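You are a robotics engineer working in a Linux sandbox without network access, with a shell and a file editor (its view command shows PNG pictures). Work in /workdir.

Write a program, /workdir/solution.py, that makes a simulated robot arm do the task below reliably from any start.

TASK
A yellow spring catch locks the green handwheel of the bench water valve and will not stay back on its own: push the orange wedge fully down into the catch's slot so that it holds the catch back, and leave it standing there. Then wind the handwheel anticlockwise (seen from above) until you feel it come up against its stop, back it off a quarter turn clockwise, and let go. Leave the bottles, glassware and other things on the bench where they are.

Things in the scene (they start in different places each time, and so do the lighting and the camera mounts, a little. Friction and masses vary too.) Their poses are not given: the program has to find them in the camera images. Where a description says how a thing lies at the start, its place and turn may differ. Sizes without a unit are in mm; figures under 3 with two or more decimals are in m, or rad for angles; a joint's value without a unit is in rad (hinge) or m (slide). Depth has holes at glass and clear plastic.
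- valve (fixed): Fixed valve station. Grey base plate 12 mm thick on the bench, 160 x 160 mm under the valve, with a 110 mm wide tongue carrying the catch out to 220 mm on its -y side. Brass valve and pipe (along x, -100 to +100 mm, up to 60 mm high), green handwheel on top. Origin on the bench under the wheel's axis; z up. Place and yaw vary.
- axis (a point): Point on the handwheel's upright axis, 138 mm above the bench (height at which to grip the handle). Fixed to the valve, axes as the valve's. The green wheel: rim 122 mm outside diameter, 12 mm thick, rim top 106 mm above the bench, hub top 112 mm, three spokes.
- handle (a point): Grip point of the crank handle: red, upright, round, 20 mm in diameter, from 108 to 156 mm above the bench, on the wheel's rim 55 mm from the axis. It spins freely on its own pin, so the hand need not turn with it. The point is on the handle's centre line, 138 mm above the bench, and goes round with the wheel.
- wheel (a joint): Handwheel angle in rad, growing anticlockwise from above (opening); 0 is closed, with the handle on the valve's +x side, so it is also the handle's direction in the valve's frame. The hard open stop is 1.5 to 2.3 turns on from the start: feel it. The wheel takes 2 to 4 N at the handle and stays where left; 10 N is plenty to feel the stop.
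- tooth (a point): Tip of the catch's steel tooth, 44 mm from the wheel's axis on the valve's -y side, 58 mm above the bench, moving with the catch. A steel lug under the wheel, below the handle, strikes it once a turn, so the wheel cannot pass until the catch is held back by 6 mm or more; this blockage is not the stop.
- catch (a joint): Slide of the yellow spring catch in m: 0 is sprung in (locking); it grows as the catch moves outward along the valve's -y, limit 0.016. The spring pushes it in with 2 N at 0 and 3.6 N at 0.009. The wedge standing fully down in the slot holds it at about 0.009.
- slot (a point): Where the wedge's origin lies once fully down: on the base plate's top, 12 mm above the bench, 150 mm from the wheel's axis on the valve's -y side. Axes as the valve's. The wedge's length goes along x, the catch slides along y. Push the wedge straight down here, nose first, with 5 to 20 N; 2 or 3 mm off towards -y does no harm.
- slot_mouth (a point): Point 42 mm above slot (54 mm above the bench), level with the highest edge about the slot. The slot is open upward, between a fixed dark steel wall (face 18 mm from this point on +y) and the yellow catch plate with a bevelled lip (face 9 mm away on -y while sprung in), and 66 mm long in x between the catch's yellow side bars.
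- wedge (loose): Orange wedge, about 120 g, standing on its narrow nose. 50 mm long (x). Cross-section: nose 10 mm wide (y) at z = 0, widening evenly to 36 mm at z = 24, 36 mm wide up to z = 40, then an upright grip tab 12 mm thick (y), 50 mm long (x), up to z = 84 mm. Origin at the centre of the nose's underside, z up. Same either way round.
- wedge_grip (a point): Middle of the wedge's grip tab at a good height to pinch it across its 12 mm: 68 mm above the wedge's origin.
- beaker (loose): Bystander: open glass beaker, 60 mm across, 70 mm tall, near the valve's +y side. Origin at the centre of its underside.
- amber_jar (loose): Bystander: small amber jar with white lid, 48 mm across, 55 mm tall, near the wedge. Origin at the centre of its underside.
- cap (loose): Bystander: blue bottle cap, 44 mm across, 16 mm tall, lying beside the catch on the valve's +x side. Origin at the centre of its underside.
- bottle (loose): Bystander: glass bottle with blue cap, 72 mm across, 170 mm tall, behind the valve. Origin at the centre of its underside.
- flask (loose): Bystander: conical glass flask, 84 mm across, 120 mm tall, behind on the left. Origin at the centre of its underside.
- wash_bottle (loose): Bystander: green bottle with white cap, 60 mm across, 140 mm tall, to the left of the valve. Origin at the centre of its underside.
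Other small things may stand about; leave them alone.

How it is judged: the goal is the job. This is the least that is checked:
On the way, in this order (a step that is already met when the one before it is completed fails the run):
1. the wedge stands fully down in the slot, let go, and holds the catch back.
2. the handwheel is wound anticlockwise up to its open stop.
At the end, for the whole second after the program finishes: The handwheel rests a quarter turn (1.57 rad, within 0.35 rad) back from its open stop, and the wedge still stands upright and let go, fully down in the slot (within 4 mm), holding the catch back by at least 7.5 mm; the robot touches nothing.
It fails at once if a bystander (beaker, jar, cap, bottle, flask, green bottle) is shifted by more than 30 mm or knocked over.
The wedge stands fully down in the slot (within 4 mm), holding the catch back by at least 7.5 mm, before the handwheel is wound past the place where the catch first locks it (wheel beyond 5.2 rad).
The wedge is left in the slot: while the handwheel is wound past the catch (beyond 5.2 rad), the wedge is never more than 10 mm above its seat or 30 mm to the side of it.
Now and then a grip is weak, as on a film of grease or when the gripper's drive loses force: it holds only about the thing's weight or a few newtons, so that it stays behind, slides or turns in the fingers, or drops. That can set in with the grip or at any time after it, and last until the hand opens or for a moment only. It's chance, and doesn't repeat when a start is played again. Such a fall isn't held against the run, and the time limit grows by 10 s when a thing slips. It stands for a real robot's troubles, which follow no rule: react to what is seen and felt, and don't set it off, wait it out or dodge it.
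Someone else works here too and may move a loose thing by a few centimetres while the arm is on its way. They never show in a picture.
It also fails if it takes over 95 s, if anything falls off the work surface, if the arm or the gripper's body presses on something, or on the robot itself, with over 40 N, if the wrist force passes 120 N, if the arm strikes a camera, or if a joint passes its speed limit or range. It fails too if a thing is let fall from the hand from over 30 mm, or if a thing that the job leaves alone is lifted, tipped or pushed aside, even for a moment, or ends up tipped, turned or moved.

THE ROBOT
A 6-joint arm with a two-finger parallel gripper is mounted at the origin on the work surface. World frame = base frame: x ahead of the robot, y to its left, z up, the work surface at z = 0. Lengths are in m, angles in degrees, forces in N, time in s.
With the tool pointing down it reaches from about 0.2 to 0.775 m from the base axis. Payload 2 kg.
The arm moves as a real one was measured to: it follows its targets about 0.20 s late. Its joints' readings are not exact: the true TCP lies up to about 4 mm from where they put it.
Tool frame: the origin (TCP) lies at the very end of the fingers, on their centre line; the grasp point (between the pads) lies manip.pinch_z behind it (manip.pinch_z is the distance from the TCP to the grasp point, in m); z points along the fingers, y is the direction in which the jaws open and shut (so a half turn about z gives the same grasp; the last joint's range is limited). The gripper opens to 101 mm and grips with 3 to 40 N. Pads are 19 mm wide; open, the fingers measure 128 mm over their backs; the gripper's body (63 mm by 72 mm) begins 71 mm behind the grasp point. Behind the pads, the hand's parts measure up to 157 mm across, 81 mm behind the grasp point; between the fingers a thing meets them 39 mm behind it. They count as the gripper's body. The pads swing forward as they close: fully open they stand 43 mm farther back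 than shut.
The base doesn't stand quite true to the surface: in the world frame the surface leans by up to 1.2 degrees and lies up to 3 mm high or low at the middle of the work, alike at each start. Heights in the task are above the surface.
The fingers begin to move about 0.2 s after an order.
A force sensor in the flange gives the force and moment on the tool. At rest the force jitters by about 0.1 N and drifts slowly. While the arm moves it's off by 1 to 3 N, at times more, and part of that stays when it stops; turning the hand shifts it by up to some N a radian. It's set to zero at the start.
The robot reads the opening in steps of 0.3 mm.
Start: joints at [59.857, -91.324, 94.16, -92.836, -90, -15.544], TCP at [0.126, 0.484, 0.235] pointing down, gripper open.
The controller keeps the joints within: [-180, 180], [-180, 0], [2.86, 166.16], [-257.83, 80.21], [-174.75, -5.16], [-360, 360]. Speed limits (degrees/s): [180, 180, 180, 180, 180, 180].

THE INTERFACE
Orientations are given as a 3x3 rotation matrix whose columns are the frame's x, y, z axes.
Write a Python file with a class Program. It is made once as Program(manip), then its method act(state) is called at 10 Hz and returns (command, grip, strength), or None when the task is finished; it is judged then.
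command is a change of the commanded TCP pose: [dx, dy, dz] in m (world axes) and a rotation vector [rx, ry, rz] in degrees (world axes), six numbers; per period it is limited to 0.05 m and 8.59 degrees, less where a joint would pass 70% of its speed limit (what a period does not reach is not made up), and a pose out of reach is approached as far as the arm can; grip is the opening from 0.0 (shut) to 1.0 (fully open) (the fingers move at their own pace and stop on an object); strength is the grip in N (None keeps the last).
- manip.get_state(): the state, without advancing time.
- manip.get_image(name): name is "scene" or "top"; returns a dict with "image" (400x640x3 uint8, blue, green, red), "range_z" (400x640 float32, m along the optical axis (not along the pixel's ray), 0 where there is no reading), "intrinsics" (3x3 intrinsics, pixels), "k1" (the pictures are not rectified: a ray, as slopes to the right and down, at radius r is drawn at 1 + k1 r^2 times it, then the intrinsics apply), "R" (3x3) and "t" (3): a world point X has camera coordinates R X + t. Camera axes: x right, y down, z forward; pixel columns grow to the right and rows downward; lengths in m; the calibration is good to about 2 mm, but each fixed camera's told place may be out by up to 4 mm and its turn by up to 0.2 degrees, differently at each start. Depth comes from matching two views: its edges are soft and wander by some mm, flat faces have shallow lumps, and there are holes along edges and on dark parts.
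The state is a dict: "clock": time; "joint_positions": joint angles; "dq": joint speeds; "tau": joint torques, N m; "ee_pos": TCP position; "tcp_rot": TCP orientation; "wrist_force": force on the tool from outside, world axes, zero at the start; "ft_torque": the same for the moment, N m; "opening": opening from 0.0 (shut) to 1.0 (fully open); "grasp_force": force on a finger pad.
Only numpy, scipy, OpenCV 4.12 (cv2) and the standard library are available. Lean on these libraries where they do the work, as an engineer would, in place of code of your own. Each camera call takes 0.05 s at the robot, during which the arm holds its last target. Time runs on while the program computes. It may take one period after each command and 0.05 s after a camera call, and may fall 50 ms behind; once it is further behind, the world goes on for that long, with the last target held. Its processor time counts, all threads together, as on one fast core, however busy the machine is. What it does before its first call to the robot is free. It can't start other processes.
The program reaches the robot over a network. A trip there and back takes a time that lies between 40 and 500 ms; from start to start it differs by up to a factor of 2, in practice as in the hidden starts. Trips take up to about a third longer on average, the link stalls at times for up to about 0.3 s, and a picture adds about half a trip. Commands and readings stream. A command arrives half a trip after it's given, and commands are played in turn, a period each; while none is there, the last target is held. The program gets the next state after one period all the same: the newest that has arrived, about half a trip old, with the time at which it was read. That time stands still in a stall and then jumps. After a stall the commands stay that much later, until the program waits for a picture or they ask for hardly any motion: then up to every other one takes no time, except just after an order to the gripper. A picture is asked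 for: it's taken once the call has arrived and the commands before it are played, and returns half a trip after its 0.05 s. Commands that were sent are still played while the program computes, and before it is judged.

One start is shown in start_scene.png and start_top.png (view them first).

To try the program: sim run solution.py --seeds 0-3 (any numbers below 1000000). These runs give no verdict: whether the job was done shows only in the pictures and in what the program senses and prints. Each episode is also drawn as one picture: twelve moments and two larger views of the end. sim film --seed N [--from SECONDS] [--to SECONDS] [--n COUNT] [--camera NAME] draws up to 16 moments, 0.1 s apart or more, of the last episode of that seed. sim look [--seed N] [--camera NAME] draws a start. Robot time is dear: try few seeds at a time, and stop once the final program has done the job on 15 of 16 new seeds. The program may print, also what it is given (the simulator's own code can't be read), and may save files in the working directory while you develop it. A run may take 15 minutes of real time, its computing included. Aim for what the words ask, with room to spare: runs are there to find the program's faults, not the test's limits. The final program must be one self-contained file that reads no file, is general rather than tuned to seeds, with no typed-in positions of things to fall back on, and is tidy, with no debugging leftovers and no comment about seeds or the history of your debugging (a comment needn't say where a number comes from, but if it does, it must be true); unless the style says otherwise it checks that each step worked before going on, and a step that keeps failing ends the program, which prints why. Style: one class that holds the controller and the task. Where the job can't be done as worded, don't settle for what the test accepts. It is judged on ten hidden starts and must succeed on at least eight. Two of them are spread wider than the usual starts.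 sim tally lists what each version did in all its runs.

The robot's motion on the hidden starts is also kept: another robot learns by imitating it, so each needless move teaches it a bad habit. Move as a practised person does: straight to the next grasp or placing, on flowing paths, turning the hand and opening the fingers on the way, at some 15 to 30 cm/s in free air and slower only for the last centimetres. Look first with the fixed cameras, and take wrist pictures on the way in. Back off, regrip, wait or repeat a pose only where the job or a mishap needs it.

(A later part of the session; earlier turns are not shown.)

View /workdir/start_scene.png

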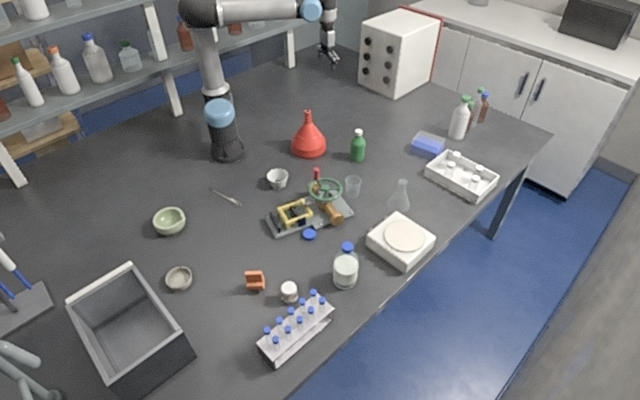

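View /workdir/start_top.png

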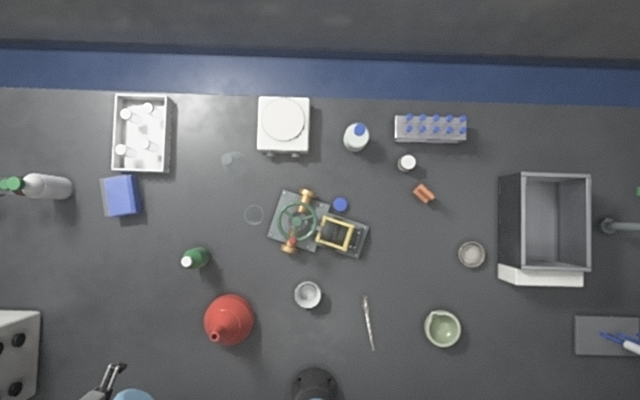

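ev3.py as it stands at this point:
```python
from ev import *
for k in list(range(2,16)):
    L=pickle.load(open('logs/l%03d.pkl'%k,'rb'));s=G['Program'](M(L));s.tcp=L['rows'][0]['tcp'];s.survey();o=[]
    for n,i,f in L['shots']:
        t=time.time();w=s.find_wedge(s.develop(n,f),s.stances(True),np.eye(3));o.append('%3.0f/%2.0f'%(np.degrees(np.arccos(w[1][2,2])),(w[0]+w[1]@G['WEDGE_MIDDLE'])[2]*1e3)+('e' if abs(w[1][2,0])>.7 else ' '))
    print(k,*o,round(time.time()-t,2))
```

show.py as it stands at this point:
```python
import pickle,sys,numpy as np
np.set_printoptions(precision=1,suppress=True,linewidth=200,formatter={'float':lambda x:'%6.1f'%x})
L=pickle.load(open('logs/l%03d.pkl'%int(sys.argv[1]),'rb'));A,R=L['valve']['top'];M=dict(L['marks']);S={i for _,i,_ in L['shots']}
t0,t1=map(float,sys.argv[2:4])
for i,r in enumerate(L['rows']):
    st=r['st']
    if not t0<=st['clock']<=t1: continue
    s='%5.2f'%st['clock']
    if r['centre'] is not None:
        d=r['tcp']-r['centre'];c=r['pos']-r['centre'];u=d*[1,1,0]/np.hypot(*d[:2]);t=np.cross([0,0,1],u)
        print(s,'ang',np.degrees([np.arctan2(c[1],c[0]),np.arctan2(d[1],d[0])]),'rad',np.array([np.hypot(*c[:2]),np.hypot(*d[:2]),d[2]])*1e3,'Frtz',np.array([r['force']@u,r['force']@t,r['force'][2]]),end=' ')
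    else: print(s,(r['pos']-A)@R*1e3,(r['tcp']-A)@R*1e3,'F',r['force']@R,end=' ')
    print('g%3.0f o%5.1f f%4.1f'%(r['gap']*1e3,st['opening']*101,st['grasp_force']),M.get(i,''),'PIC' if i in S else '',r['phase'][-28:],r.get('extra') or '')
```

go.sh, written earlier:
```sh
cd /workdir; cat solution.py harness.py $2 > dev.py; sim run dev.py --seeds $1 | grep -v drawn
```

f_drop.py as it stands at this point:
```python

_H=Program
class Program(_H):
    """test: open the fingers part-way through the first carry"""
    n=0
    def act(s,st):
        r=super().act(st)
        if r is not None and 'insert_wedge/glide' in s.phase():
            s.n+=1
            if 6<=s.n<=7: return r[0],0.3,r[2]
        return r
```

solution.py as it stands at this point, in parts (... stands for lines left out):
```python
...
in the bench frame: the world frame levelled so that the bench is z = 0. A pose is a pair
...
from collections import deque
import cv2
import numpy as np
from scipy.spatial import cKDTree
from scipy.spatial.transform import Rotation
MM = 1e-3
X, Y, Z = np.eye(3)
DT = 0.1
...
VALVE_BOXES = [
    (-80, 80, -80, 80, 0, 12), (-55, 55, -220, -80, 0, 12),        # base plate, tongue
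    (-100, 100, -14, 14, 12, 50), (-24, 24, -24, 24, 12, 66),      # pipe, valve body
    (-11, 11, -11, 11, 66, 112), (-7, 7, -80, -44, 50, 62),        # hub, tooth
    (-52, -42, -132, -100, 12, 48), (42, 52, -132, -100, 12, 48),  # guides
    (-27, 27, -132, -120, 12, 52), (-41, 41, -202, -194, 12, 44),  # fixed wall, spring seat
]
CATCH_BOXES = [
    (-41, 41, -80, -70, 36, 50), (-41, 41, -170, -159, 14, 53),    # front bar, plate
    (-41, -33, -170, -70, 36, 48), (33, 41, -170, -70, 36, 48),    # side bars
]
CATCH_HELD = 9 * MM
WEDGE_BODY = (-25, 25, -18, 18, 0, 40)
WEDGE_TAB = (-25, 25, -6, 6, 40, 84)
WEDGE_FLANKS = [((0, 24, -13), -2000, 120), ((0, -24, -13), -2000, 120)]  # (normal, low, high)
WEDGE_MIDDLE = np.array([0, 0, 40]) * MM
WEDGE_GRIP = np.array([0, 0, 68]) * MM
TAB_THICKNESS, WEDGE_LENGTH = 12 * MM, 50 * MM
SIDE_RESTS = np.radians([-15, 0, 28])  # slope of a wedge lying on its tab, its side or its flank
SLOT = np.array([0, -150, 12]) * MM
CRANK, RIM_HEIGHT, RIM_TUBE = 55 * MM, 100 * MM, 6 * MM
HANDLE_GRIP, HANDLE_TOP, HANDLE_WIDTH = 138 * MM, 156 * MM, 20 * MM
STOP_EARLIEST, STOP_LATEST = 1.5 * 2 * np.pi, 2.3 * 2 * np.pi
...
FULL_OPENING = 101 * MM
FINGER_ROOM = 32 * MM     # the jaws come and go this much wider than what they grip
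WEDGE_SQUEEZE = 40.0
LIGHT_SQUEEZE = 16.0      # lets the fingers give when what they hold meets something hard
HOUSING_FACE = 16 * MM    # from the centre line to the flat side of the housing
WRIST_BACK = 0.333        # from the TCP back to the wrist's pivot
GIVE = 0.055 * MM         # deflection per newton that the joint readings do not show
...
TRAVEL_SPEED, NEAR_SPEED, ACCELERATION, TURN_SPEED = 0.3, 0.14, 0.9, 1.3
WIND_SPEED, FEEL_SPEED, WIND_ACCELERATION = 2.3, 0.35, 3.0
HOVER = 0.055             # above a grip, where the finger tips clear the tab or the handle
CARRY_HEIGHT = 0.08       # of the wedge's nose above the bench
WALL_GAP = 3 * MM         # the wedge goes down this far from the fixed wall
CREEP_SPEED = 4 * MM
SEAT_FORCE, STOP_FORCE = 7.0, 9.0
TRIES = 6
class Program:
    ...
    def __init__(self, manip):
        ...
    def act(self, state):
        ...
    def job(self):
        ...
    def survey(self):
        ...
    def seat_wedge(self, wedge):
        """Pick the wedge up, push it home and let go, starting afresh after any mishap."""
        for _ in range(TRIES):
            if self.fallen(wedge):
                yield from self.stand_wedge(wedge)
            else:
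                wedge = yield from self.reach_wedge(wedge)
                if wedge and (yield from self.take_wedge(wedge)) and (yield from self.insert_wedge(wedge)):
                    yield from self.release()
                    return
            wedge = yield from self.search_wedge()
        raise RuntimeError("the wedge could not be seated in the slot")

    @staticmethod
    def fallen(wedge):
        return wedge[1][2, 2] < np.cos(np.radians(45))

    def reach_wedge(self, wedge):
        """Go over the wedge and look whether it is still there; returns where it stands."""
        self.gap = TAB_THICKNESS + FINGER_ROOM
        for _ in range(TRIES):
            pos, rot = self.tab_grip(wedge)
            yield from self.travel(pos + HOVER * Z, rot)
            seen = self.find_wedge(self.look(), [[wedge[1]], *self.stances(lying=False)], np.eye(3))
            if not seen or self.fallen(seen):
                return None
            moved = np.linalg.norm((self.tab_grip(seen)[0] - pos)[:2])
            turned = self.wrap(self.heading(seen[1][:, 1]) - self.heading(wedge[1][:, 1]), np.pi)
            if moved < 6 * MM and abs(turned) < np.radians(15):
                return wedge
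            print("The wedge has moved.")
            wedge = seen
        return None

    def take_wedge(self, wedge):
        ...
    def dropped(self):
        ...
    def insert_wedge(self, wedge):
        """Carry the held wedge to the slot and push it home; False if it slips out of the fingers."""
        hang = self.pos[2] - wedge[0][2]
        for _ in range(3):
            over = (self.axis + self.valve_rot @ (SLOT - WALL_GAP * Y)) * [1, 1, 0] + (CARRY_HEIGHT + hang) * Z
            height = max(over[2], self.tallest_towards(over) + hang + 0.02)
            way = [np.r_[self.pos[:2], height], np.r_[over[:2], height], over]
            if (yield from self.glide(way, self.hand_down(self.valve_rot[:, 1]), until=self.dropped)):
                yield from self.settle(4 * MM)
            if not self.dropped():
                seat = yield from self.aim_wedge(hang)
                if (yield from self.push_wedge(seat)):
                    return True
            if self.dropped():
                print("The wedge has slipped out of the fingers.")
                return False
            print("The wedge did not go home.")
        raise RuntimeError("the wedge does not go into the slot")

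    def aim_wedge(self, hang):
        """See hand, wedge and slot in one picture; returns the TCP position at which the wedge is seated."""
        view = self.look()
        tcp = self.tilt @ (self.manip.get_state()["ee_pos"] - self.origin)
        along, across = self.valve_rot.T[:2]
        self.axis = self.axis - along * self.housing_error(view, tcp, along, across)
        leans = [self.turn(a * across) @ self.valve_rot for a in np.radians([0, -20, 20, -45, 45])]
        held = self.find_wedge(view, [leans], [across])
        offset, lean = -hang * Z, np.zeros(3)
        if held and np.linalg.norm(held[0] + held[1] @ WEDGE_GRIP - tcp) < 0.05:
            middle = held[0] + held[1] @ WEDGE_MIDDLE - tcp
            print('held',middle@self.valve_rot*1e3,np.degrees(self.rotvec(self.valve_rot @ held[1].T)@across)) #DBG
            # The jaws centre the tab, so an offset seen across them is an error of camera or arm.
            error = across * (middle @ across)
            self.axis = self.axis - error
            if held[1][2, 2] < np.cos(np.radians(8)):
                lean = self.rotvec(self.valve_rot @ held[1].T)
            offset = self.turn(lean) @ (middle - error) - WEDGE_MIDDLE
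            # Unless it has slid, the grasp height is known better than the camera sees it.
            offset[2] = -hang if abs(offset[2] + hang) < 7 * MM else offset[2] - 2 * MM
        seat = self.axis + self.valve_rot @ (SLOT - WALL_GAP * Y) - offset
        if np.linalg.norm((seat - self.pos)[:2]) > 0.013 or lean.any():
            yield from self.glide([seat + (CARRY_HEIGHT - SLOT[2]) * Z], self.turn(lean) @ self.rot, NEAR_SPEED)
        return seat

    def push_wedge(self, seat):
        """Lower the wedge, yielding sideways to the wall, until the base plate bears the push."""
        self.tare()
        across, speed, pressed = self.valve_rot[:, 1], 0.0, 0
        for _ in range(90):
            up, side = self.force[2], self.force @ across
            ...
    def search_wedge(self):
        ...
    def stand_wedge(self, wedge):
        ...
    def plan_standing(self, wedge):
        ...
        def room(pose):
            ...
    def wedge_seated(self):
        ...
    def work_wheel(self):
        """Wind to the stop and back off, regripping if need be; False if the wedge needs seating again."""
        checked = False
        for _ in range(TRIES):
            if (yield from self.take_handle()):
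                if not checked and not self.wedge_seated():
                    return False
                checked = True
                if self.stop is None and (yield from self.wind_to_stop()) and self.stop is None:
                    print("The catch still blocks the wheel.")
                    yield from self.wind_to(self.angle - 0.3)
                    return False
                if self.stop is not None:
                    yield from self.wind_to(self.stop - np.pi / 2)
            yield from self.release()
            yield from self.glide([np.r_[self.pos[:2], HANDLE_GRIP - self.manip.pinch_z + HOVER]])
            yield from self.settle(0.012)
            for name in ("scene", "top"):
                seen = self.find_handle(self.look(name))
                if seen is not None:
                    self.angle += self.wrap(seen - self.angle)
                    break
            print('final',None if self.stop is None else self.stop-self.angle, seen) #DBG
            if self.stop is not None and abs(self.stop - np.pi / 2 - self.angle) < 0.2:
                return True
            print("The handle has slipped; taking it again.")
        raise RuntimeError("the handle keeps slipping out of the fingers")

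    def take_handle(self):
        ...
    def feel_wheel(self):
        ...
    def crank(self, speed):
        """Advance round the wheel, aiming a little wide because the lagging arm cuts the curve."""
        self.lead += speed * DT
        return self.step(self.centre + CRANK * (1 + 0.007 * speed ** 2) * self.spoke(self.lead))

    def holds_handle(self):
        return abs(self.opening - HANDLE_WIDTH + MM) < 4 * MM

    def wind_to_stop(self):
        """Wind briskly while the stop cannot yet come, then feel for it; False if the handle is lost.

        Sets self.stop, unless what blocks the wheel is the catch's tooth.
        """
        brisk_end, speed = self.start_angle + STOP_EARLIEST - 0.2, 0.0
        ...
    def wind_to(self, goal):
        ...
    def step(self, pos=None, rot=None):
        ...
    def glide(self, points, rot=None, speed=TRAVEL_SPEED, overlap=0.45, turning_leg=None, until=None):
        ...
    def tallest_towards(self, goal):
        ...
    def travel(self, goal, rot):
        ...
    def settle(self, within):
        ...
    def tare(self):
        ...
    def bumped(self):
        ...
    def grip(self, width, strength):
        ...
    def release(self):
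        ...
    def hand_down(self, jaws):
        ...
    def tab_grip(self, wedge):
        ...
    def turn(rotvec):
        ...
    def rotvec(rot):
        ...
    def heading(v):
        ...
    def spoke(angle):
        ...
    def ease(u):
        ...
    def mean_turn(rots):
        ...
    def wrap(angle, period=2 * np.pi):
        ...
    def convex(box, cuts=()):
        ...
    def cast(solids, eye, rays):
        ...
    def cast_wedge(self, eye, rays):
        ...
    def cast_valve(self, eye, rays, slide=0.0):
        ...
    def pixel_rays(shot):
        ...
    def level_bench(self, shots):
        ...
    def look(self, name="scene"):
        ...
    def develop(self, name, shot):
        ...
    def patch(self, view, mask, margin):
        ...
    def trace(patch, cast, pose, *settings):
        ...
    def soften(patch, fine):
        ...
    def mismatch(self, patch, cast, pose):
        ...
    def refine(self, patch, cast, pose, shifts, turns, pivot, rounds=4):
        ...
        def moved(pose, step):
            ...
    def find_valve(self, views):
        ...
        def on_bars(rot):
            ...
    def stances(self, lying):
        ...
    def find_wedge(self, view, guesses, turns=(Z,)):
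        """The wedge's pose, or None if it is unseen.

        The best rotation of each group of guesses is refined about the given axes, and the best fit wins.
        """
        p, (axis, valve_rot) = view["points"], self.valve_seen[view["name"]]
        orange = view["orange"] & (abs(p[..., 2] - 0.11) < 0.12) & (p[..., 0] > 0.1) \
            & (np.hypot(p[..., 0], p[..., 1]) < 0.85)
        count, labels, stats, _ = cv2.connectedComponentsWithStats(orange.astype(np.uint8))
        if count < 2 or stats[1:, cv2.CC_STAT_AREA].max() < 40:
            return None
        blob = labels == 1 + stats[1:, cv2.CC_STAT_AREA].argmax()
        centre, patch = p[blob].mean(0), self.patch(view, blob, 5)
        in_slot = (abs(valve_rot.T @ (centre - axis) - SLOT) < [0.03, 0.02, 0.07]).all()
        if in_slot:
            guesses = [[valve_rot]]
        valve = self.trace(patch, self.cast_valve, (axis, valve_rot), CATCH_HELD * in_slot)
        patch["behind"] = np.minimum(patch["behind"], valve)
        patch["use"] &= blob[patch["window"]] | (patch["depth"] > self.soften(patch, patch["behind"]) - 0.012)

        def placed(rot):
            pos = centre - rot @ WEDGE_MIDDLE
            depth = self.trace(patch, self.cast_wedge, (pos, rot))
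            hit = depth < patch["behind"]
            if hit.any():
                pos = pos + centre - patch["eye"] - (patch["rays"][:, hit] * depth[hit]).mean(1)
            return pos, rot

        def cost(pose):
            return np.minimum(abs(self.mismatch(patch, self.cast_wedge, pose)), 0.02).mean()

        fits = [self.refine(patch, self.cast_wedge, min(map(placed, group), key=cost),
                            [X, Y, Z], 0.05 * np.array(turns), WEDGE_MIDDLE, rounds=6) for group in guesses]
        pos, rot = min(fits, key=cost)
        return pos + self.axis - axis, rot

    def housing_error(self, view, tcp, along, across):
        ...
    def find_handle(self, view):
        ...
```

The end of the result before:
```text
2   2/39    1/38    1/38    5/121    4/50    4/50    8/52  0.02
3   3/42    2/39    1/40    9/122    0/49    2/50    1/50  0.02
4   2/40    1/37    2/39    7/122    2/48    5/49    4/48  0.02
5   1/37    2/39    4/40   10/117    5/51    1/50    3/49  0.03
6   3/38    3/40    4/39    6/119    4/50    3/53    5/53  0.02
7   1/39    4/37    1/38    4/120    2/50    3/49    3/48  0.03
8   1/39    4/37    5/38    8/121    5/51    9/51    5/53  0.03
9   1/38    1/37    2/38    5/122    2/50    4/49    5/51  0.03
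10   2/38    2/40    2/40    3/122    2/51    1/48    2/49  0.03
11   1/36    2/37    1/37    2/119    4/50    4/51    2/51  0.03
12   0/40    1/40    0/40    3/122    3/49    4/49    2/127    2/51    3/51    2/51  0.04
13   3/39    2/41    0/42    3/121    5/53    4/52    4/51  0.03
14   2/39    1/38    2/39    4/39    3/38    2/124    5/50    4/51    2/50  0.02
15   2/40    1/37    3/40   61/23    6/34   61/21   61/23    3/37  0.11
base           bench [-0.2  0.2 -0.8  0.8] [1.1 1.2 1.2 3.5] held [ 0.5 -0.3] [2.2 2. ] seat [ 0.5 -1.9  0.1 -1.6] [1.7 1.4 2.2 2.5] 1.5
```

```bash
cd /workdir; python3 - <<'E'
p=open('solution.py').read()
p=p.replace('''        if in_slot:
            guesses = [[valve_rot]]
''','')
open('solution.py','w').write(p)
E
OMP_NUM_THREADS=1 python3 ev3.py | cut -c36-
sed -i 's/if 6<=s.n<=7: return r\[0\],0.3,r\[2\]/if 5<=s.n<=6: return r[0],0.2,r[2]/' f_drop.py; bash go.sh 2-5 f_drop.py
```

```text
  9/52    5/51    5/51  0.06
  1/49    4/50    2/50  0.06
 11/46    5/47    3/48  0.08
110/51e 115/49e 110/51e 0.08
  1/50  108/53e   4/51  0.09
  2/51  110/46e 100/46e 0.07
 34/46  111/49e  29/49  0.07
  2/50    4/46    6/51  0.07
   2/51    1/49    2/49  0.06
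   4/50    2/50    3/52  0.08
   0/48    3/49    2/127    2/52    3/50    2/50  0.08
   3/52   11/54    2/50  0.08
  3/38    2/124    5/52    6/52    7/52  0.07
  6/34   61/21   61/23    3/37  0.09
seed 2: ran (52.28 s, 0.25 s of it while the program computed)
  peaks (forces smoothed over 0.04 s; joint_speed as a share of its limit): {'wrist_N': 25.57, 'joint_speed': 0.38}
  printed:
    /workdir/logs/l017.pkl
    The wedge has slipped out of the fingers.
    found [ 526.7899 -225.4177   17.8373] [[-0.9148 -0.0417 -0.4017]
     [-0.4013 -0.019   0.9158]
     [-0.0458  0.999   0.0006]]
    The wedge has fallen over; standing it up.
    plan 0.006154609639524439 2.8816615649929123 True 0.0 [ 0.5163 -0.2016  0.011 ] [ 0.1698 -0.387  -0.9063] [ 0.5133 -0.2523  0.026 ] [ 0.3294  0.8443 -0.4226]
    found [ 516.2911 -251.4371   -1.7765] [[-0.9453 -0.3249 -0.0305]
     [ 0.3245 -0.9457  0.019 ]
     [-0.035   0.0081  0.9994]]
    face 203 0.020743936
    held [ -5.8433   6.2277 -12.2474] 3.0767360476971994
    push [ 0.1256  0.5885 -1.8238] [-2.8328  4.3229  9.9817]
    seated [-0.0733  2.2532 -4.4816] [ 0.0417  0.6053 57.2926]
    stop 1.9291755929319145 22.51769255849722 [  0.9923   1.6222 123.8015]
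    final 1.5919120361226078 -0.2088845166571362
    seated [ 0.3464  3.0114 -4.5706] [-0.3921 -0.9188 57.2871]
    Done: the wedge holds the catch and the wheel is a quarter turn off its stop.
seed 3: ran (38.93 s, 0.31 s of it while the program computed)
  peaks (forces smoothed over 0.04 s; joint_speed as a share of its limit): {'wrist_N': 24.76, 'joint_speed': 0.3}
  printed:
    /workdir/logs/l018.pkl
    The wedge has slipped out of the fingers.
    found [ 517.0536 -420.4224   -2.5945] [[ 0.9463 -0.3209  0.0383]
     [ 0.3185  0.9462  0.0575]
     [-0.0547 -0.0422  0.9976]]
    face 169 0.018296799
    held [ -4.7549   0.1456 -14.5345] -8.003857442290164
    push [0.1752 0.5313 1.0007] [-0.7598  5.091   7.2515]
    seated [-1.5613 -0.3217 -2.134 ] [-4.0938  0.0493 57.1493]
    stop 1.9254768167197236 22.013503847398958 [ -0.3627  -0.5026 123.6615]
    final 1.5204462845487985 0.15588104082237803
    seated [-1.0321  1.6665 -0.3309] [-2.7762 -4.1841 57.0753]
    Done: the wedge holds the catch and the wheel is a quarter turn off its stop.
seed 4: ran (41.38 s, 0.32 s of it while the program computed)
  peaks (forces smoothed over 0.04 s; joint_speed as a share of its limit): {'wrist_N': 28.31, 'joint_speed': 0.42}
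  printed:
    /workdir/logs/l019.pkl
    The wedge has slipped out of the fingers.
    found [ 483.6992 -256.7094    0.8077] [[-0.8823 -0.468   0.051 ]
     [ 0.4667 -0.8837 -0.0357]
     [ 0.0618 -0.0077  0.9981]]
    The wedge has slipped out of the fingers.
    found [ 483.8788 -256.1352   -0.4828] [[-0.8922 -0.4373  0.1126]
     [ 0.4395 -0.8982 -0.0062]
     [ 0.1038  0.0439  0.9936]]
    face 196 0.015330535
    held [-2.9584 -0.0551 -9.8713] -2.746168856222921
    push [ 0.2306  0.4758 -0.5282] [-4.0008  3.923  11.6182]
    seated [-1.8925  0.4257 -2.0822] [-0.2915  0.0574 57.295 ]
    stop 1.9114355150198106 24.54517067212105 [ -0.6213  -1.5398 123.8052]
    final 1.6145883458707857 -0.23682895753450137
    seated [-2.6366 -1.1928 -0.7246] [ 2.3698 -0.7436 57.2419]
    Done: the wedge holds the catch and the wheel is a quarter turn off its stop.
seed 5: ran (54.02 s, 0.26 s of it while the program computed)
  peaks (forces smoothed over 0.04 s; joint_speed as a share of its limit): {'wrist_N': 33.46, 'joint_speed': 0.48}
  printed:
    /workdir/logs/l016.pkl
    The wedge has slipped out of the fingers.
    found [ 319.4506 -261.8697   26.144 ] [[ 0.0115 -0.9886 -0.1504]
     [-0.0168 -0.1505  0.9885]
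     [-0.9998 -0.0089 -0.0184]]
    The wedge has fallen over; standing it up.
    plan 0.02 1.3962634015954636 False 0.0 [ 0.3113 -0.2085  0.025 ] [ 0.0636 -0.4178 -0.9063] [ 0.3134 -0.2223  0.054 ] [-0.1363  0.896  -0.4226]
    found [ 315.8126 -222.5286    0.2074] [[-0.1036 -0.9944  0.021 ]
     [ 0.9946 -0.1033  0.0131]
     [-0.0108  0.0223  0.9997]]
    face 207 0.020390116
    held [ -3.2887  -0.4629 -12.8027] -2.8610438121774684
    push [0.0633 0.4698 1.1503] [-3.4414  3.3495  9.3421]
    seated [-1.3693 -3.3199 -3.4516] [ 1.1328 -0.1723 57.2843]
    stop 2.081097995500964 30.017220415851696 [  3.1237  -2.5098 123.5304]
    final 1.5938717688359354 -0.09546165393003084
    seated [-1.4328 -0.4819 -0.9372] [-0.9078 -1.8987 57.2571]
    Done: the wedge holds the catch and the wheel is a quarter turn off its stop.
4 run
```

```bash
cd /workdir; python3 show.py 19 5.5 15 | cut -c1-150; sim film --seed 2 --from 8 --to 22 --n 16
```

```text
 5.53 [  93.8 -393.2   74.6] [  93.9 -393.2  104.8] F [  -0.3   -0.8   -0.3] g 44 o 44.0 f 0.0   seat_wedge/take_wedge/glide 
 5.63 [  93.8 -393.2   63.9] [  94.0 -393.3   98.6] F [  -0.1   -0.2    0.2] g 44 o 44.0 f 0.0   seat_wedge/take_wedge/glide 
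 5.73 [  93.8 -393.2   56.0] [  94.0 -393.3   89.9] F [   0.2   -0.9    0.8] g 44 o 44.0 f 0.0   seat_wedge/take_wedge/glide 
 5.84 [  93.8 -393.2   53.0] [  94.0 -393.3   78.8] F [  -0.8   -1.0    0.2] g 44 o 44.0 f 0.0   seat_wedge/take_wedge/glide 
 5.93 [  93.8 -393.2   53.0] [  93.9 -393.3   69.6] F [  -1.0   -1.2   -0.6] g  0 o 44.0 f 0.0   seat_wedge/take_wedge/grip 
 6.03 [  93.8 -393.2   53.0] [  93.8 -393.2   62.0] F [  -0.0    0.1   -0.9] g  0 o 44.0 f 0.0   seat_wedge/take_wedge/grip 
 6.13 [  93.8 -393.2   53.0] [  93.8 -393.2   56.5] F [  -0.1    0.4   -0.3] g  0 o 44.0 f 0.0   seat_wedge/take_wedge/grip 
 6.23 [  93.8 -393.2   53.0] [  93.8 -393.2   54.3] F [   0.2   -0.0    0.4] g  0 o 39.9 f 0.0   seat_wedge/take_wedge/grip 
 6.33 [  93.8 -393.2   53.0] [  93.8 -393.2   53.5] F [  -0.2   -0.3    0.9] g  0 o 27.4 f 0.0   seat_wedge/take_wedge/grip 
 6.43 [  93.8 -393.2   53.0] [  93.8 -393.2   53.2] F [  -0.2   -1.1    1.1] g  0 o 14.6 f 0.1   seat_wedge/take_wedge/grip 
 6.53 [  93.8 -393.2   53.0] [  94.0 -393.3   53.3] F [  -0.4   -0.1    4.5] g  0 o 11.1 f36.0   seat_wedge/take_wedge/grip 
 6.63 [  93.8 -393.2   56.7] [  94.0 -393.3   53.4] F [  -0.7   -0.0    5.0] g  0 o 11.1 f36.0   eat_wedge/insert_wedge/glide 
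 6.73 [  93.8 -393.2   66.4] [  94.0 -393.3   53.3] F [  -0.5    0.3    5.0] g  0 o 11.1 f36.0   eat_wedge/insert_wedge/glide 
 6.83 [  93.8 -393.2   80.1] [  93.7 -393.1   53.6] F [   0.0    0.2   -1.3] g  0 o 11.1 f35.2   eat_wedge/insert_wedge/glide 
 6.93 [  93.8 -393.2   95.5] [  93.6 -393.1   56.6] F [   0.7    1.0   -1.4] g  0 o 11.1 f35.2   eat_wedge/insert_wedge/glide 
 7.03 [  92.9 -391.0  110.6] [  93.6 -393.1   63.9] F [  -0.2    0.2   -2.1] g  0 o 11.1 f35.2   eat_wedge/insert_wedge/glide 
 7.13 [  89.5 -382.3  123.2] [  93.8 -393.2   75.0] F [   0.6   -0.0   -2.5] g  0 o 11.1 f35.2   eat_wedge/insert_wedge/glide 
 7.22 [  83.9 -368.0  131.2] [  93.8 -392.9   87.4] F [  -0.3   -0.4   -1.8] g  0 o 11.1 f35.2   eat_wedge/insert_wedge/glide 
 7.33 [  76.4 -349.1  133.0] [  92.9 -390.6  102.7] F [   1.0    0.6    0.6] g  0 o 15.3 f 0.0   eat_wedge/insert_wedge/glide 
 7.43 [  67.7 -326.9  133.0] [  90.4 -384.0  115.5] F [   0.1   -0.1    0.0] g  0 o 20.1 f 0.0   eat_wedge/insert_wedge/glide 
 7.53 [  58.0 -302.3  133.0] [  86.3 -373.4  124.2] F [   0.7   -0.6    0.9] g  0 o 17.3 f 0.0   eat_wedge/insert_wedge/glide 
 7.63 [  58.0 -302.3  133.0] [  79.7 -355.9  129.8] F [  -0.4    0.3    0.7] g 44 o  3.5 f 0.0   t_wedge/search_wedge/release 
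 7.73 [  58.0 -302.3  133.0] [  71.9 -335.8  131.9] F [   0.6   -0.8    0.9] g 44 o  0.0 f 0.0   t_wedge/search_wedge/release 
 7.83 [  58.0 -302.3  136.8] [  64.6 -317.2  132.8] F [   0.5    1.7   -0.2] g 44 o -0.0 f 0.0   eat_wedge/search_wedge/glide 
 7.93 [  58.0 -302.3  146.1] [  60.7 -308.1  133.1] F [  -0.4    1.9    0.4] g 44 o  4.2 f 0.0   eat_wedge/search_wedge/glide 
 8.03 [  58.0 -302.3  157.5] [  59.0 -304.4  133.7] F [   0.3    1.2    0.2] g 44 o 16.6 f 0.0   eat_wedge/search_wedge/glide 
 8.13 [  58.0 -302.3  167.5] [  58.3 -303.1  136.8] F [   0.3    0.3   -0.9] g 44 o 29.5 f 0.0   eat_wedge/search_wedge/glide 
 8.23 [  58.0 -302.3  173.4] [  58.1 -302.5  143.5] F [   0.8    0.8    0.3] g 44 o 42.3 f 0.0   eat_wedge/search_wedge/glide 
 8.33 [  58.0 -302.3  176.0] [  58.2 -302.5  152.8] F [  -0.4    1.6   -0.3] g 44 o 44.0 f 0.0   eat_wedge/search_wedge/glide 
 8.43 [  58.0 -302.3  176.0] [  58.2 -302.4  161.9] F [  -0.5    0.5    0.1] g 44 o 44.0 f 0.0   at_wedge/search_wedge/settle 
 8.53 [  58.0 -302.3  176.0] [  58.2 -302.4  168.8] F [  -0.5   -0.1   -0.2] g 44 o 44.0 f 0.0   at_wedge/search_wedge/settle 
 8.63 [  58.0 -302.3  176.0] [  58.2 -302.3  173.0] F [   0.2   -0.5   -0.0] g 44 o 44.0 f 0.0   at_wedge/search_wedge/settle 
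 8.73 [  59.1 -305.9  176.0] [  58.1 -302.3  174.8] F [   0.4    0.1   -0.1] g 44 o 44.0 f 0.0  PIC dge/reach_wedge/travel/glide 
 9.11 [  61.9 -315.5  176.0] [  58.0 -302.3  175.9] F [   0.4   -0.0    0.1] g 44 o 44.0 f 0.0   dge/reach_wedge/travel/glide 
 9.20 [  65.9 -328.9  172.6] [  58.3 -303.1  176.0] F [  -0.2    0.6    0.6] g 44 o 44.0 f 0.0   dge/reach_wedge/travel/glide 
 9.30 [  70.4 -343.9  163.1] [  59.3 -306.5  176.0] F [   0.1    0.9    0.2] g 44 o 44.0 f 0.0   dge/reach_wedge/travel/glide 
 9.40 [  74.7 -358.6  149.9] [  61.6 -314.0  175.4] F [  -0.7    1.6    0.6] g 44 o 44.0 f 0.0   dge/reach_wedge/travel/glide 
 9.50 [  78.3 -370.7  135.5] [  65.1 -325.1  172.1] F [  -0.0    0.5    0.5] g 44 o 44.0 f 0.0   dge/reach_wedge/travel/glide 
 9.60 [  80.5 -378.2  122.2] [  69.2 -338.5  164.7] F [   0.1    0.7    1.3] g 44 o 44.0 f 0.0   dge/reach_wedge/travel/glide 
 9.69 [  80.9 -379.6  112.5] [  72.8 -350.7  155.2] F [   0.2   -0.1    1.3] g 44 o 44.0 f 0.0   dge/reach_wedge/travel/glide 
 9.80 [  80.9 -379.6  108.7] [  76.6 -363.6  141.8] F [   1.3   -1.1    1.7] g 44 o 44.0 f 0.0   dge/reach_wedge/travel/glide 
 9.90 [  80.9 -379.6  105.6] [  79.0 -372.2  129.3] F [  -1.8   -0.7   -0.5] g 44 o 44.0 f 0.0  PIC seat_wedge/take_wedge/glide 
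10.14 [  80.9 -379.6   97.8] [  80.7 -378.9  111.6] F [  -0.2    0.6   -0.7] g 44 o 44.0 f 0.0   seat_wedge/take_wedge/glide 
10.24 [  80.9 -379.6   87.0] [  80.9 -379.4  109.2] F [  -0.3    1.1   -1.0] g 44 o 44.0 f 0.0   seat_wedge/take_wedge/glide 
10.34 [  80.9 -379.6   75.3] [  81.0 -379.6  105.9] F [  -0.4   -0.0   -0.6] g 44 o 44.0 f 0.0   seat_wedge/take_wedge/glide 
10.44 [  80.9 -379.6   64.6] [  81.1 -379.7   99.9] F [  -0.5    0.6   -0.4] g 44 o 44.0 f 0.0   seat_wedge/take_wedge/glide 
10.53 [  80.9 -379.6   56.7] [  81.1 -379.7   91.8] F [  -0.6    0.1   -1.1] g 44 o 44.0 f 0.0   seat_wedge/take_wedge/glide 
10.64 [  80.9 -379.6   53.7] [  81.1 -379.7   80.6] F [  -0.3   -0.3   -0.8] g 44 o 44.0 f 0.0   seat_wedge/take_wedge/glide 
10.74 [  80.9 -379.6   53.7] [  81.1 -379.7   70.6] F [  -0.5   -0.8   -1.4] g  0 o 44.0 f 0.0   seat_wedge/take_wedge/grip 
10.84 [  80.9 -379.6   53.7] [  81.0 -379.6   62.5] F [   0.2    0.1    0.0] g  0 o 44.0 f 0.0   seat_wedge/take_wedge/grip 
10.94 [  80.9 -379.6   53.7] [  80.9 -379.6   57.4] F [   0.3    1.3    0.0] g  0 o 44.0 f 0.0   seat_wedge/take_wedge/grip 
11.04 [  80.9 -379.6   53.7] [  80.9 -379.6   55.1] F [  -0.2    0.8    0.2] g  0 o 40.9 f 0.0   seat_wedge/take_wedge/grip 
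11.14 [  80.9 -379.6   53.7] [  80.9 -379.6   54.2] F [   0.3    0.1    0.3] g  0 o 28.4 f 0.0   seat_wedge/take_wedge/grip 
11.24 [  80.9 -379.6   53.7] [  80.9 -379.7   53.9] F [  -0.4    0.0    0.6] g  0 o 15.6 f 0.1   seat_wedge/take_wedge/grip 
11.34 [  80.9 -379.6   53.7] [  81.1 -379.7   54.0] F [  -0.5    0.3    4.1] g  0 o 11.1 f35.2   seat_wedge/take_wedge/grip 
11.44 [  80.9 -379.6   57.6] [  81.1 -379.7   54.0] F [  -0.7    0.4    4.3] g  0 o 11.1 f35.2   eat_wedge/insert_wedge/glide 
11.53 [  80.9 -379.6   67.8] [  81.1 -379.7   53.9] F [  -0.0   -0.1    1.8] g  0 o 11.4 f19.7   eat_wedge/insert_wedge/glide 
11.64 [  80.9 -379.6   82.0] [  80.9 -379.6   54.2] F [   0.4    0.2   -1.8] g  0 o 11.4 f17.9   eat_wedge/insert_wedge/glide 
11.75 [  80.9 -379.6   97.9] [  80.7 -379.6   57.5] F [   0.4    0.4   -1.9] g  0 o 11.4 f15.6   eat_wedge/insert_wedge/glide 
11.84 [  79.8 -376.4  113.1] [  80.8 -379.6   64.3] F [   0.0   -0.6   -1.8] g  0 o 11.4 f15.6   eat_wedge/insert_wedge/glide 
11.95 [  76.1 -366.2  125.3] [  80.9 -379.7   76.7] F [  -0.3   -0.2   -0.5] g  0 o 10.7 f15.6   eat_wedge/insert_wedge/glide 
12.05 [  76.1 -366.2  125.3] [  81.0 -379.2   90.8] F [   0.2   -1.0   -0.2] g 44 o  0.7 f 0.0   t_wedge/search_wedge/release 
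12.14 [  76.1 -366.2  125.3] [  80.1 -376.6  104.0] F [   0.5   -0.7   -0.0] g 44 o  0.0 f 0.0   t_wedge/search_wedge/release 
12.24 [  76.1 -366.2  128.8] [  78.3 -371.4  115.8] F [   0.0    1.4    0.3] g 44 o -0.0 f 0.0   eat_wedge/search_wedge/glide 
12.30 [  76.1 -366.2  137.5] [  77.6 -369.3  119.8] F [  -0.2   -0.3    0.0] g 44 o -0.0 f 0.0   eat_wedge/search_wedge/glide 
12.44 [  76.1 -366.2  148.3] [  76.5 -367.0  124.4] F [  -0.3    0.1   -0.3] g 44 o 15.6 f 0.0   eat_wedge/search_wedge/glide 
12.55 [  76.1 -366.2  158.3] [  76.1 -366.4  127.8] F [   0.5    0.1   -0.8] g 44 o 29.5 f 0.0   eat_wedge/search_wedge/glide 
12.64 [  76.1 -366.2  166.7] [  76.1 -366.2  133.1] F [  -0.1    0.4    0.1] g 44 o 40.9 f 0.0   eat_wedge/search_wedge/glide 
12.74 [  76.1 -366.2  172.9] [  76.2 -366.3  141.6] F [  -0.9    0.2   -0.5] g 44 o 44.0 f 0.0   eat_wedge/search_wedge/glide 
12.85 [  76.1 -366.2  176.0] [  76.2 -366.3  151.7] F [  -0.3   -0.0   -0.3] g 44 o 44.0 f 0.0   eat_wedge/search_wedge/glide 
12.94 [  76.1 -366.2  176.0] [  76.3 -366.3  159.7] F [  -0.3   -0.7   -0.1] g 44 o 44.0 f 0.0   at_wedge/search_wedge/settle 
13.04 [  76.1 -366.2  176.0] [  76.3 -366.2  167.1] F [   0.3    0.1    0.1] g 44 o 44.0 f 0.0   at_wedge/search_wedge/settle 
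13.14 [  76.1 -366.2  176.0] [  76.3 -366.3  172.1] F [   0.0    0.5    0.2] g 44 o 44.0 f 0.0   at_wedge/search_wedge/settle 
13.25 [  78.0 -368.5  175.5] [  76.2 -366.2  174.6] F [   0.2    0.5    0.4] g 44 o 44.0 f 0.0  PIC dge/reach_wedge/travel/glide 
13.51 [  81.9 -372.9  169.8] [  76.1 -366.2  175.9] F [   0.3    0.4    0.0] g 44 o 44.0 f 0.0   dge/reach_wedge/travel/glide 
13.61 [  84.4 -375.9  159.3] [  76.5 -366.7  175.9] F [   0.1    0.8   -0.0] g 44 o 44.0 f 0.0   dge/reach_wedge/travel/glide 
13.72 [  84.5 -376.0  146.0] [  78.4 -368.8  174.4] F [  -0.5    0.5    0.3] g 44 o 44.0 f 0.0   dge/reach_wedge/travel/glide 
13.81 [  84.5 -376.0  132.1] [  80.8 -371.6  170.0] F [   0.7   -0.3    0.4] g 44 o 44.0 f 0.0   dge/reach_wedge/travel/glide 
13.91 [  84.5 -376.0  119.6] [  83.0 -374.1  161.5] F [   0.5    0.4    0.3] g 44 o 44.0 f 0.0   dge/reach_wedge/travel/glide 
14.01 [  84.5 -376.0  110.6] [  84.1 -375.4  150.2] F [  -0.4    0.8    1.9] g 44 o 44.0 f 0.0   dge/reach_wedge/travel/glide 
14.11 [  84.5 -376.0  107.1] [  84.5 -375.8  137.6] F [   0.9    1.4   -0.3] g 44 o 44.0 f 0.0   dge/reach_wedge/travel/glide 
14.21 [  84.5 -376.0  104.0] [  84.6 -376.0  125.6] F [  -0.1   -0.2    0.1] g 44 o 44.0 f 0.0  PIC seat_wedge/take_wedge/glide 
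14.45 [  84.5 -376.0   96.2] [  84.5 -376.0  109.7] F [   0.1   -0.8    0.2] g 44 o 44.0 f 0.0   seat_wedge/take_wedge/glide 
14.54 [  84.5 -376.0   85.4] [  84.6 -376.0  107.6] F [  -0.7   -0.4    0.4] g 44 o 44.0 f 0.0   seat_wedge/take_wedge/glide 
14.64 [  84.5 -376.0   73.7] [  84.6 -376.1  104.0] F [  -0.5    0.0    0.4] g 44 o 44.0 f 0.0   seat_wedge/take_wedge/glide 
14.74 [  84.5 -376.0   63.0] [  84.7 -376.1   97.6] F [  -0.6   -1.1   -0.2] g 44 o 44.0 f 0.0   seat_wedge/take_wedge/glide 
14.84 [  84.5 -376.0   55.1] [  84.7 -376.1   88.6] F [   0.1   -0.1    0.2] g 44 o 44.0 f 0.0   seat_wedge/take_wedge/glide 
14.94 [  84.5 -376.0   52.1] [  84.7 -376.1   78.1] F [  -0.5   -0.6   -0.8] g 44 o 44.0 f 0.0   seat_wedge/take_wedge/glide 
picture: /workdir/pics/part_2_2.png
```

View /workdir/pics/part_2_2.png

```bash
cd /workdir; python3 - <<'E'
p=open('solution.py').read()
def sub(a,b):
    global p
    assert p.count(a)==1,(p.count(a),a); p=p.replace(a,b)
sub('''        valve = self.trace(''','''        guesses = [[valve_rot]] if in_slot else guesses
        valve = self.trace(''')
sub('''        held = self.find_wedge(view, [leans], [across])
''','''        held = self.find_wedge(view, [leans], [across])
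        if held and self.leaning(held, 8):
            held = self.find_wedge(self.look(), [leans], [across])
''')
sub('if held[1][2, 2] < np.cos(np.radians(8)):','if self.leaning(held, 8):')
sub('''    def fallen(wedge):
        return wedge[1][2, 2] < np.cos(np.radians(45))''','''    def leaning(wedge, degrees):
        return wedge[1][2, 2] < np.cos(np.radians(degrees))''')
sub('self.fallen(wedge)','self.leaning(wedge, 45)');sub('self.fallen(seen)','self.leaning(seen, 45)')
sub('off[2] < 0.003 \\\n                        and wedge[1][2, 2] > np.cos(np.radians(11))','off[2] < 0.003 and not self.leaning(wedge, 11)')
open('solution.py','w').write(p)
E
cat > f_mix.py <<'E'

_H=Program
class Program(_H):
    """test: stale first estimate, weak push, handle lost in three phases"""
    def survey(s):
        pos,rot=super().survey(); s.cnt={}; s.weak=False
        s.mode=int(s.file[-7:-4])%3; print('mode',s.mode)
        return (pos+[.025,-.02,0], s.turn(.5*Z)@rot) if s.mode==0 else (pos,rot)
    def act(s,st):
        r=super().act(st)
        if r is None: return r
        ph=s.phase().split('/')[-1]; n=s.cnt[ph]=s.cnt.get(ph,0)+1
        if r[1]>0: s.weak=False
        if s.mode==0 and ph=='wind_to_stop' and 20<=n<=23: return r[0],.32,r[2]
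        if s.mode==1 and ph=='push_wedge' and n==1: s.weak=True
        if s.mode==1 and ph=='wind_to' and 3<=n<=7: return r[0],.4,r[2]
        if s.mode==2 and ph=='wind_to_stop' and n==10: s.weak=True
        return (r[0],r[1],3.0) if s.weak else r
E
bash go.sh 12-14 f_mix.py
```

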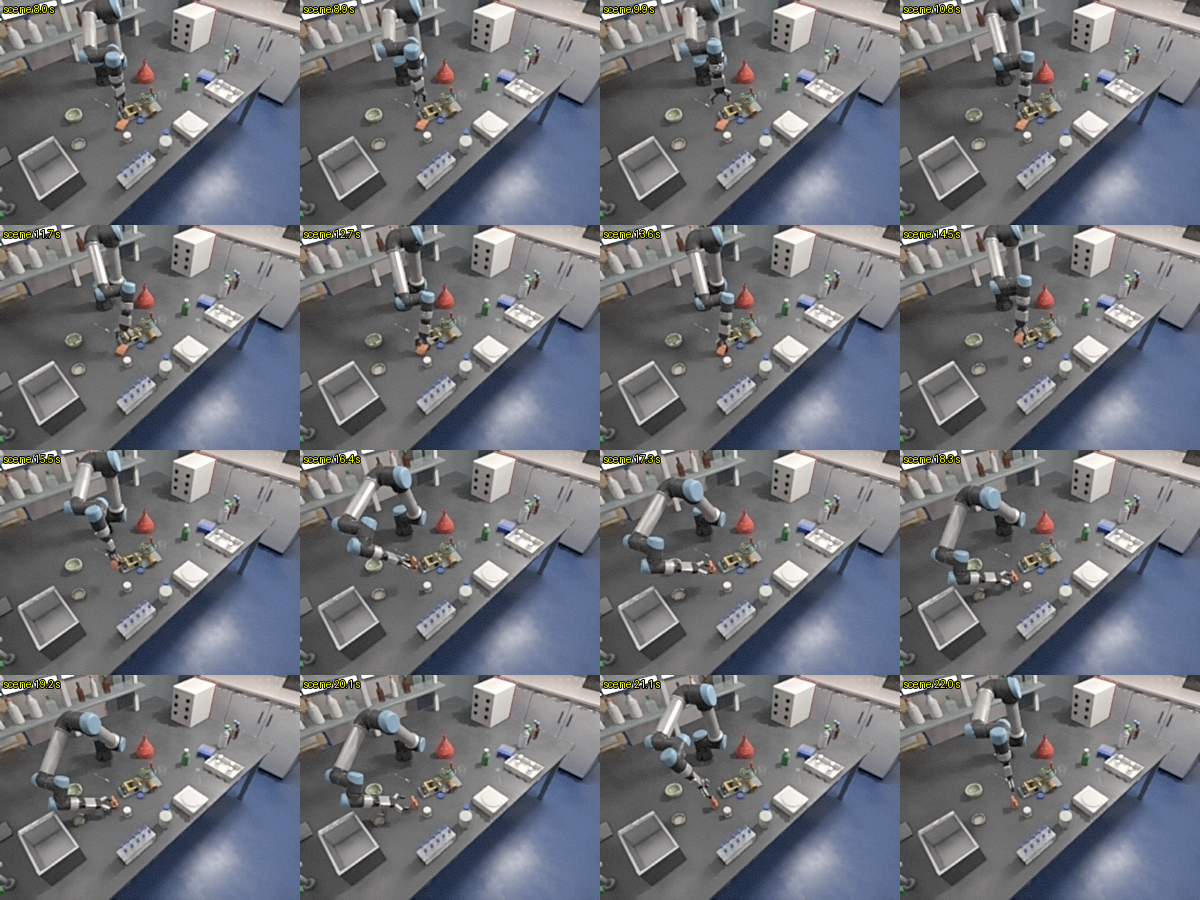

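```text
seed 12: ran (35.48 s, 0.25 s of it while the program computed)
  peaks (forces smoothed over 0.04 s; joint_speed as a share of its limit): {'wrist_N': 30.44, 'joint_speed': 0.47}
  printed:
    /workdir/logs/l020.pkl
    mode 2
    face 192 0.021834193
    held [ -7.4967   2.7504 -12.1305] 1.4997153615911305
    push [0.2686 0.4917 0.0078] [-3.0453  4.6305 11.9901]
    seated [-2.3114  0.0322 -3.585 ] [ 0.9204 -1.264  57.2744]
    final None 1.3323190010002104
    The handle has slipped; taking it again.
    stop 1.8134476911769015 27.353993928046197 [  0.3908  -0.7893 123.5466]
    final 1.5986836442504462 -0.2050395530797058
    seated [-2.0593  1.9671 -1.42  ] [ 4.6316 -6.8038 56.7015]
    Done: the wedge holds the catch and the wheel is a quarter turn off its stop.
seed 13: ran (43.1 s, 0.18 s of it while the program computed)
  peaks (forces smoothed over 0.04 s; joint_speed as a share of its limit): {'wrist_N': 31.76, 'joint_speed': 0.32}
  printed:
    /workdir/logs/l022.pkl
    mode 1
    face 199 0.015810106
    held [-1.3414  2.5107 -8.316 ] 2.3109623610960335
    push [0.27   0.3243 2.0152] [-0.9612  3.386   8.1843]
    seated [ 0.278  -1.1223  0.5037] [-1.5263 -0.2381 57.275 ]
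    stop 2.19367591060765 29.626319510804546 [  1.1334  -2.6632 123.5806]
    final 0.15811976712748432 1.3244363954435308
    The handle has slipped; taking it again.
    final 0.28820645281569135 1.1943497097553237
    The handle has slipped; taking it again.
    final 1.616753990303616 -0.13419782773260105
    seated [-0.3975 -1.4072 -0.7969] [ 3.6907 -1.3907 57.1599]
    Done: the wedge holds the catch and the wheel is a quarter turn off its stop.
seed 14: ran (40.44 s, 0.14 s of it while the program computed)
  peaks (forces smoothed over 0.04 s; joint_speed as a share of its limit): {'wrist_N': 26.47, 'joint_speed': 0.45}
  printed:
    /workdir/logs/l021.pkl
    mode 0
    The wedge has moved.
    face 137 0.017588649
    held [ -5.8546   3.4545 -12.8668] 0.2978033768225021
    push [-0.0269  0.4882  0.291 ] [-2.78    4.9226  9.2418]
    seated [-0.2372  0.6162 -1.7629] [-0.7221 -1.7058 57.2658]
    final None -1.5802078069022585
    The handle has slipped; taking it again.
    stop 2.1257747606307804 24.647075854980795 [ -0.186   -1.9348 124.0846]
    final 1.5838748829804636 0.26018605914802323
    seated [ 0.4775  0.3707 -1.3354] [ 1.095  -2.0973 57.2469]
    Done: the wedge holds the catch and the wheel is a quarter turn off its stop.
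3 run
```

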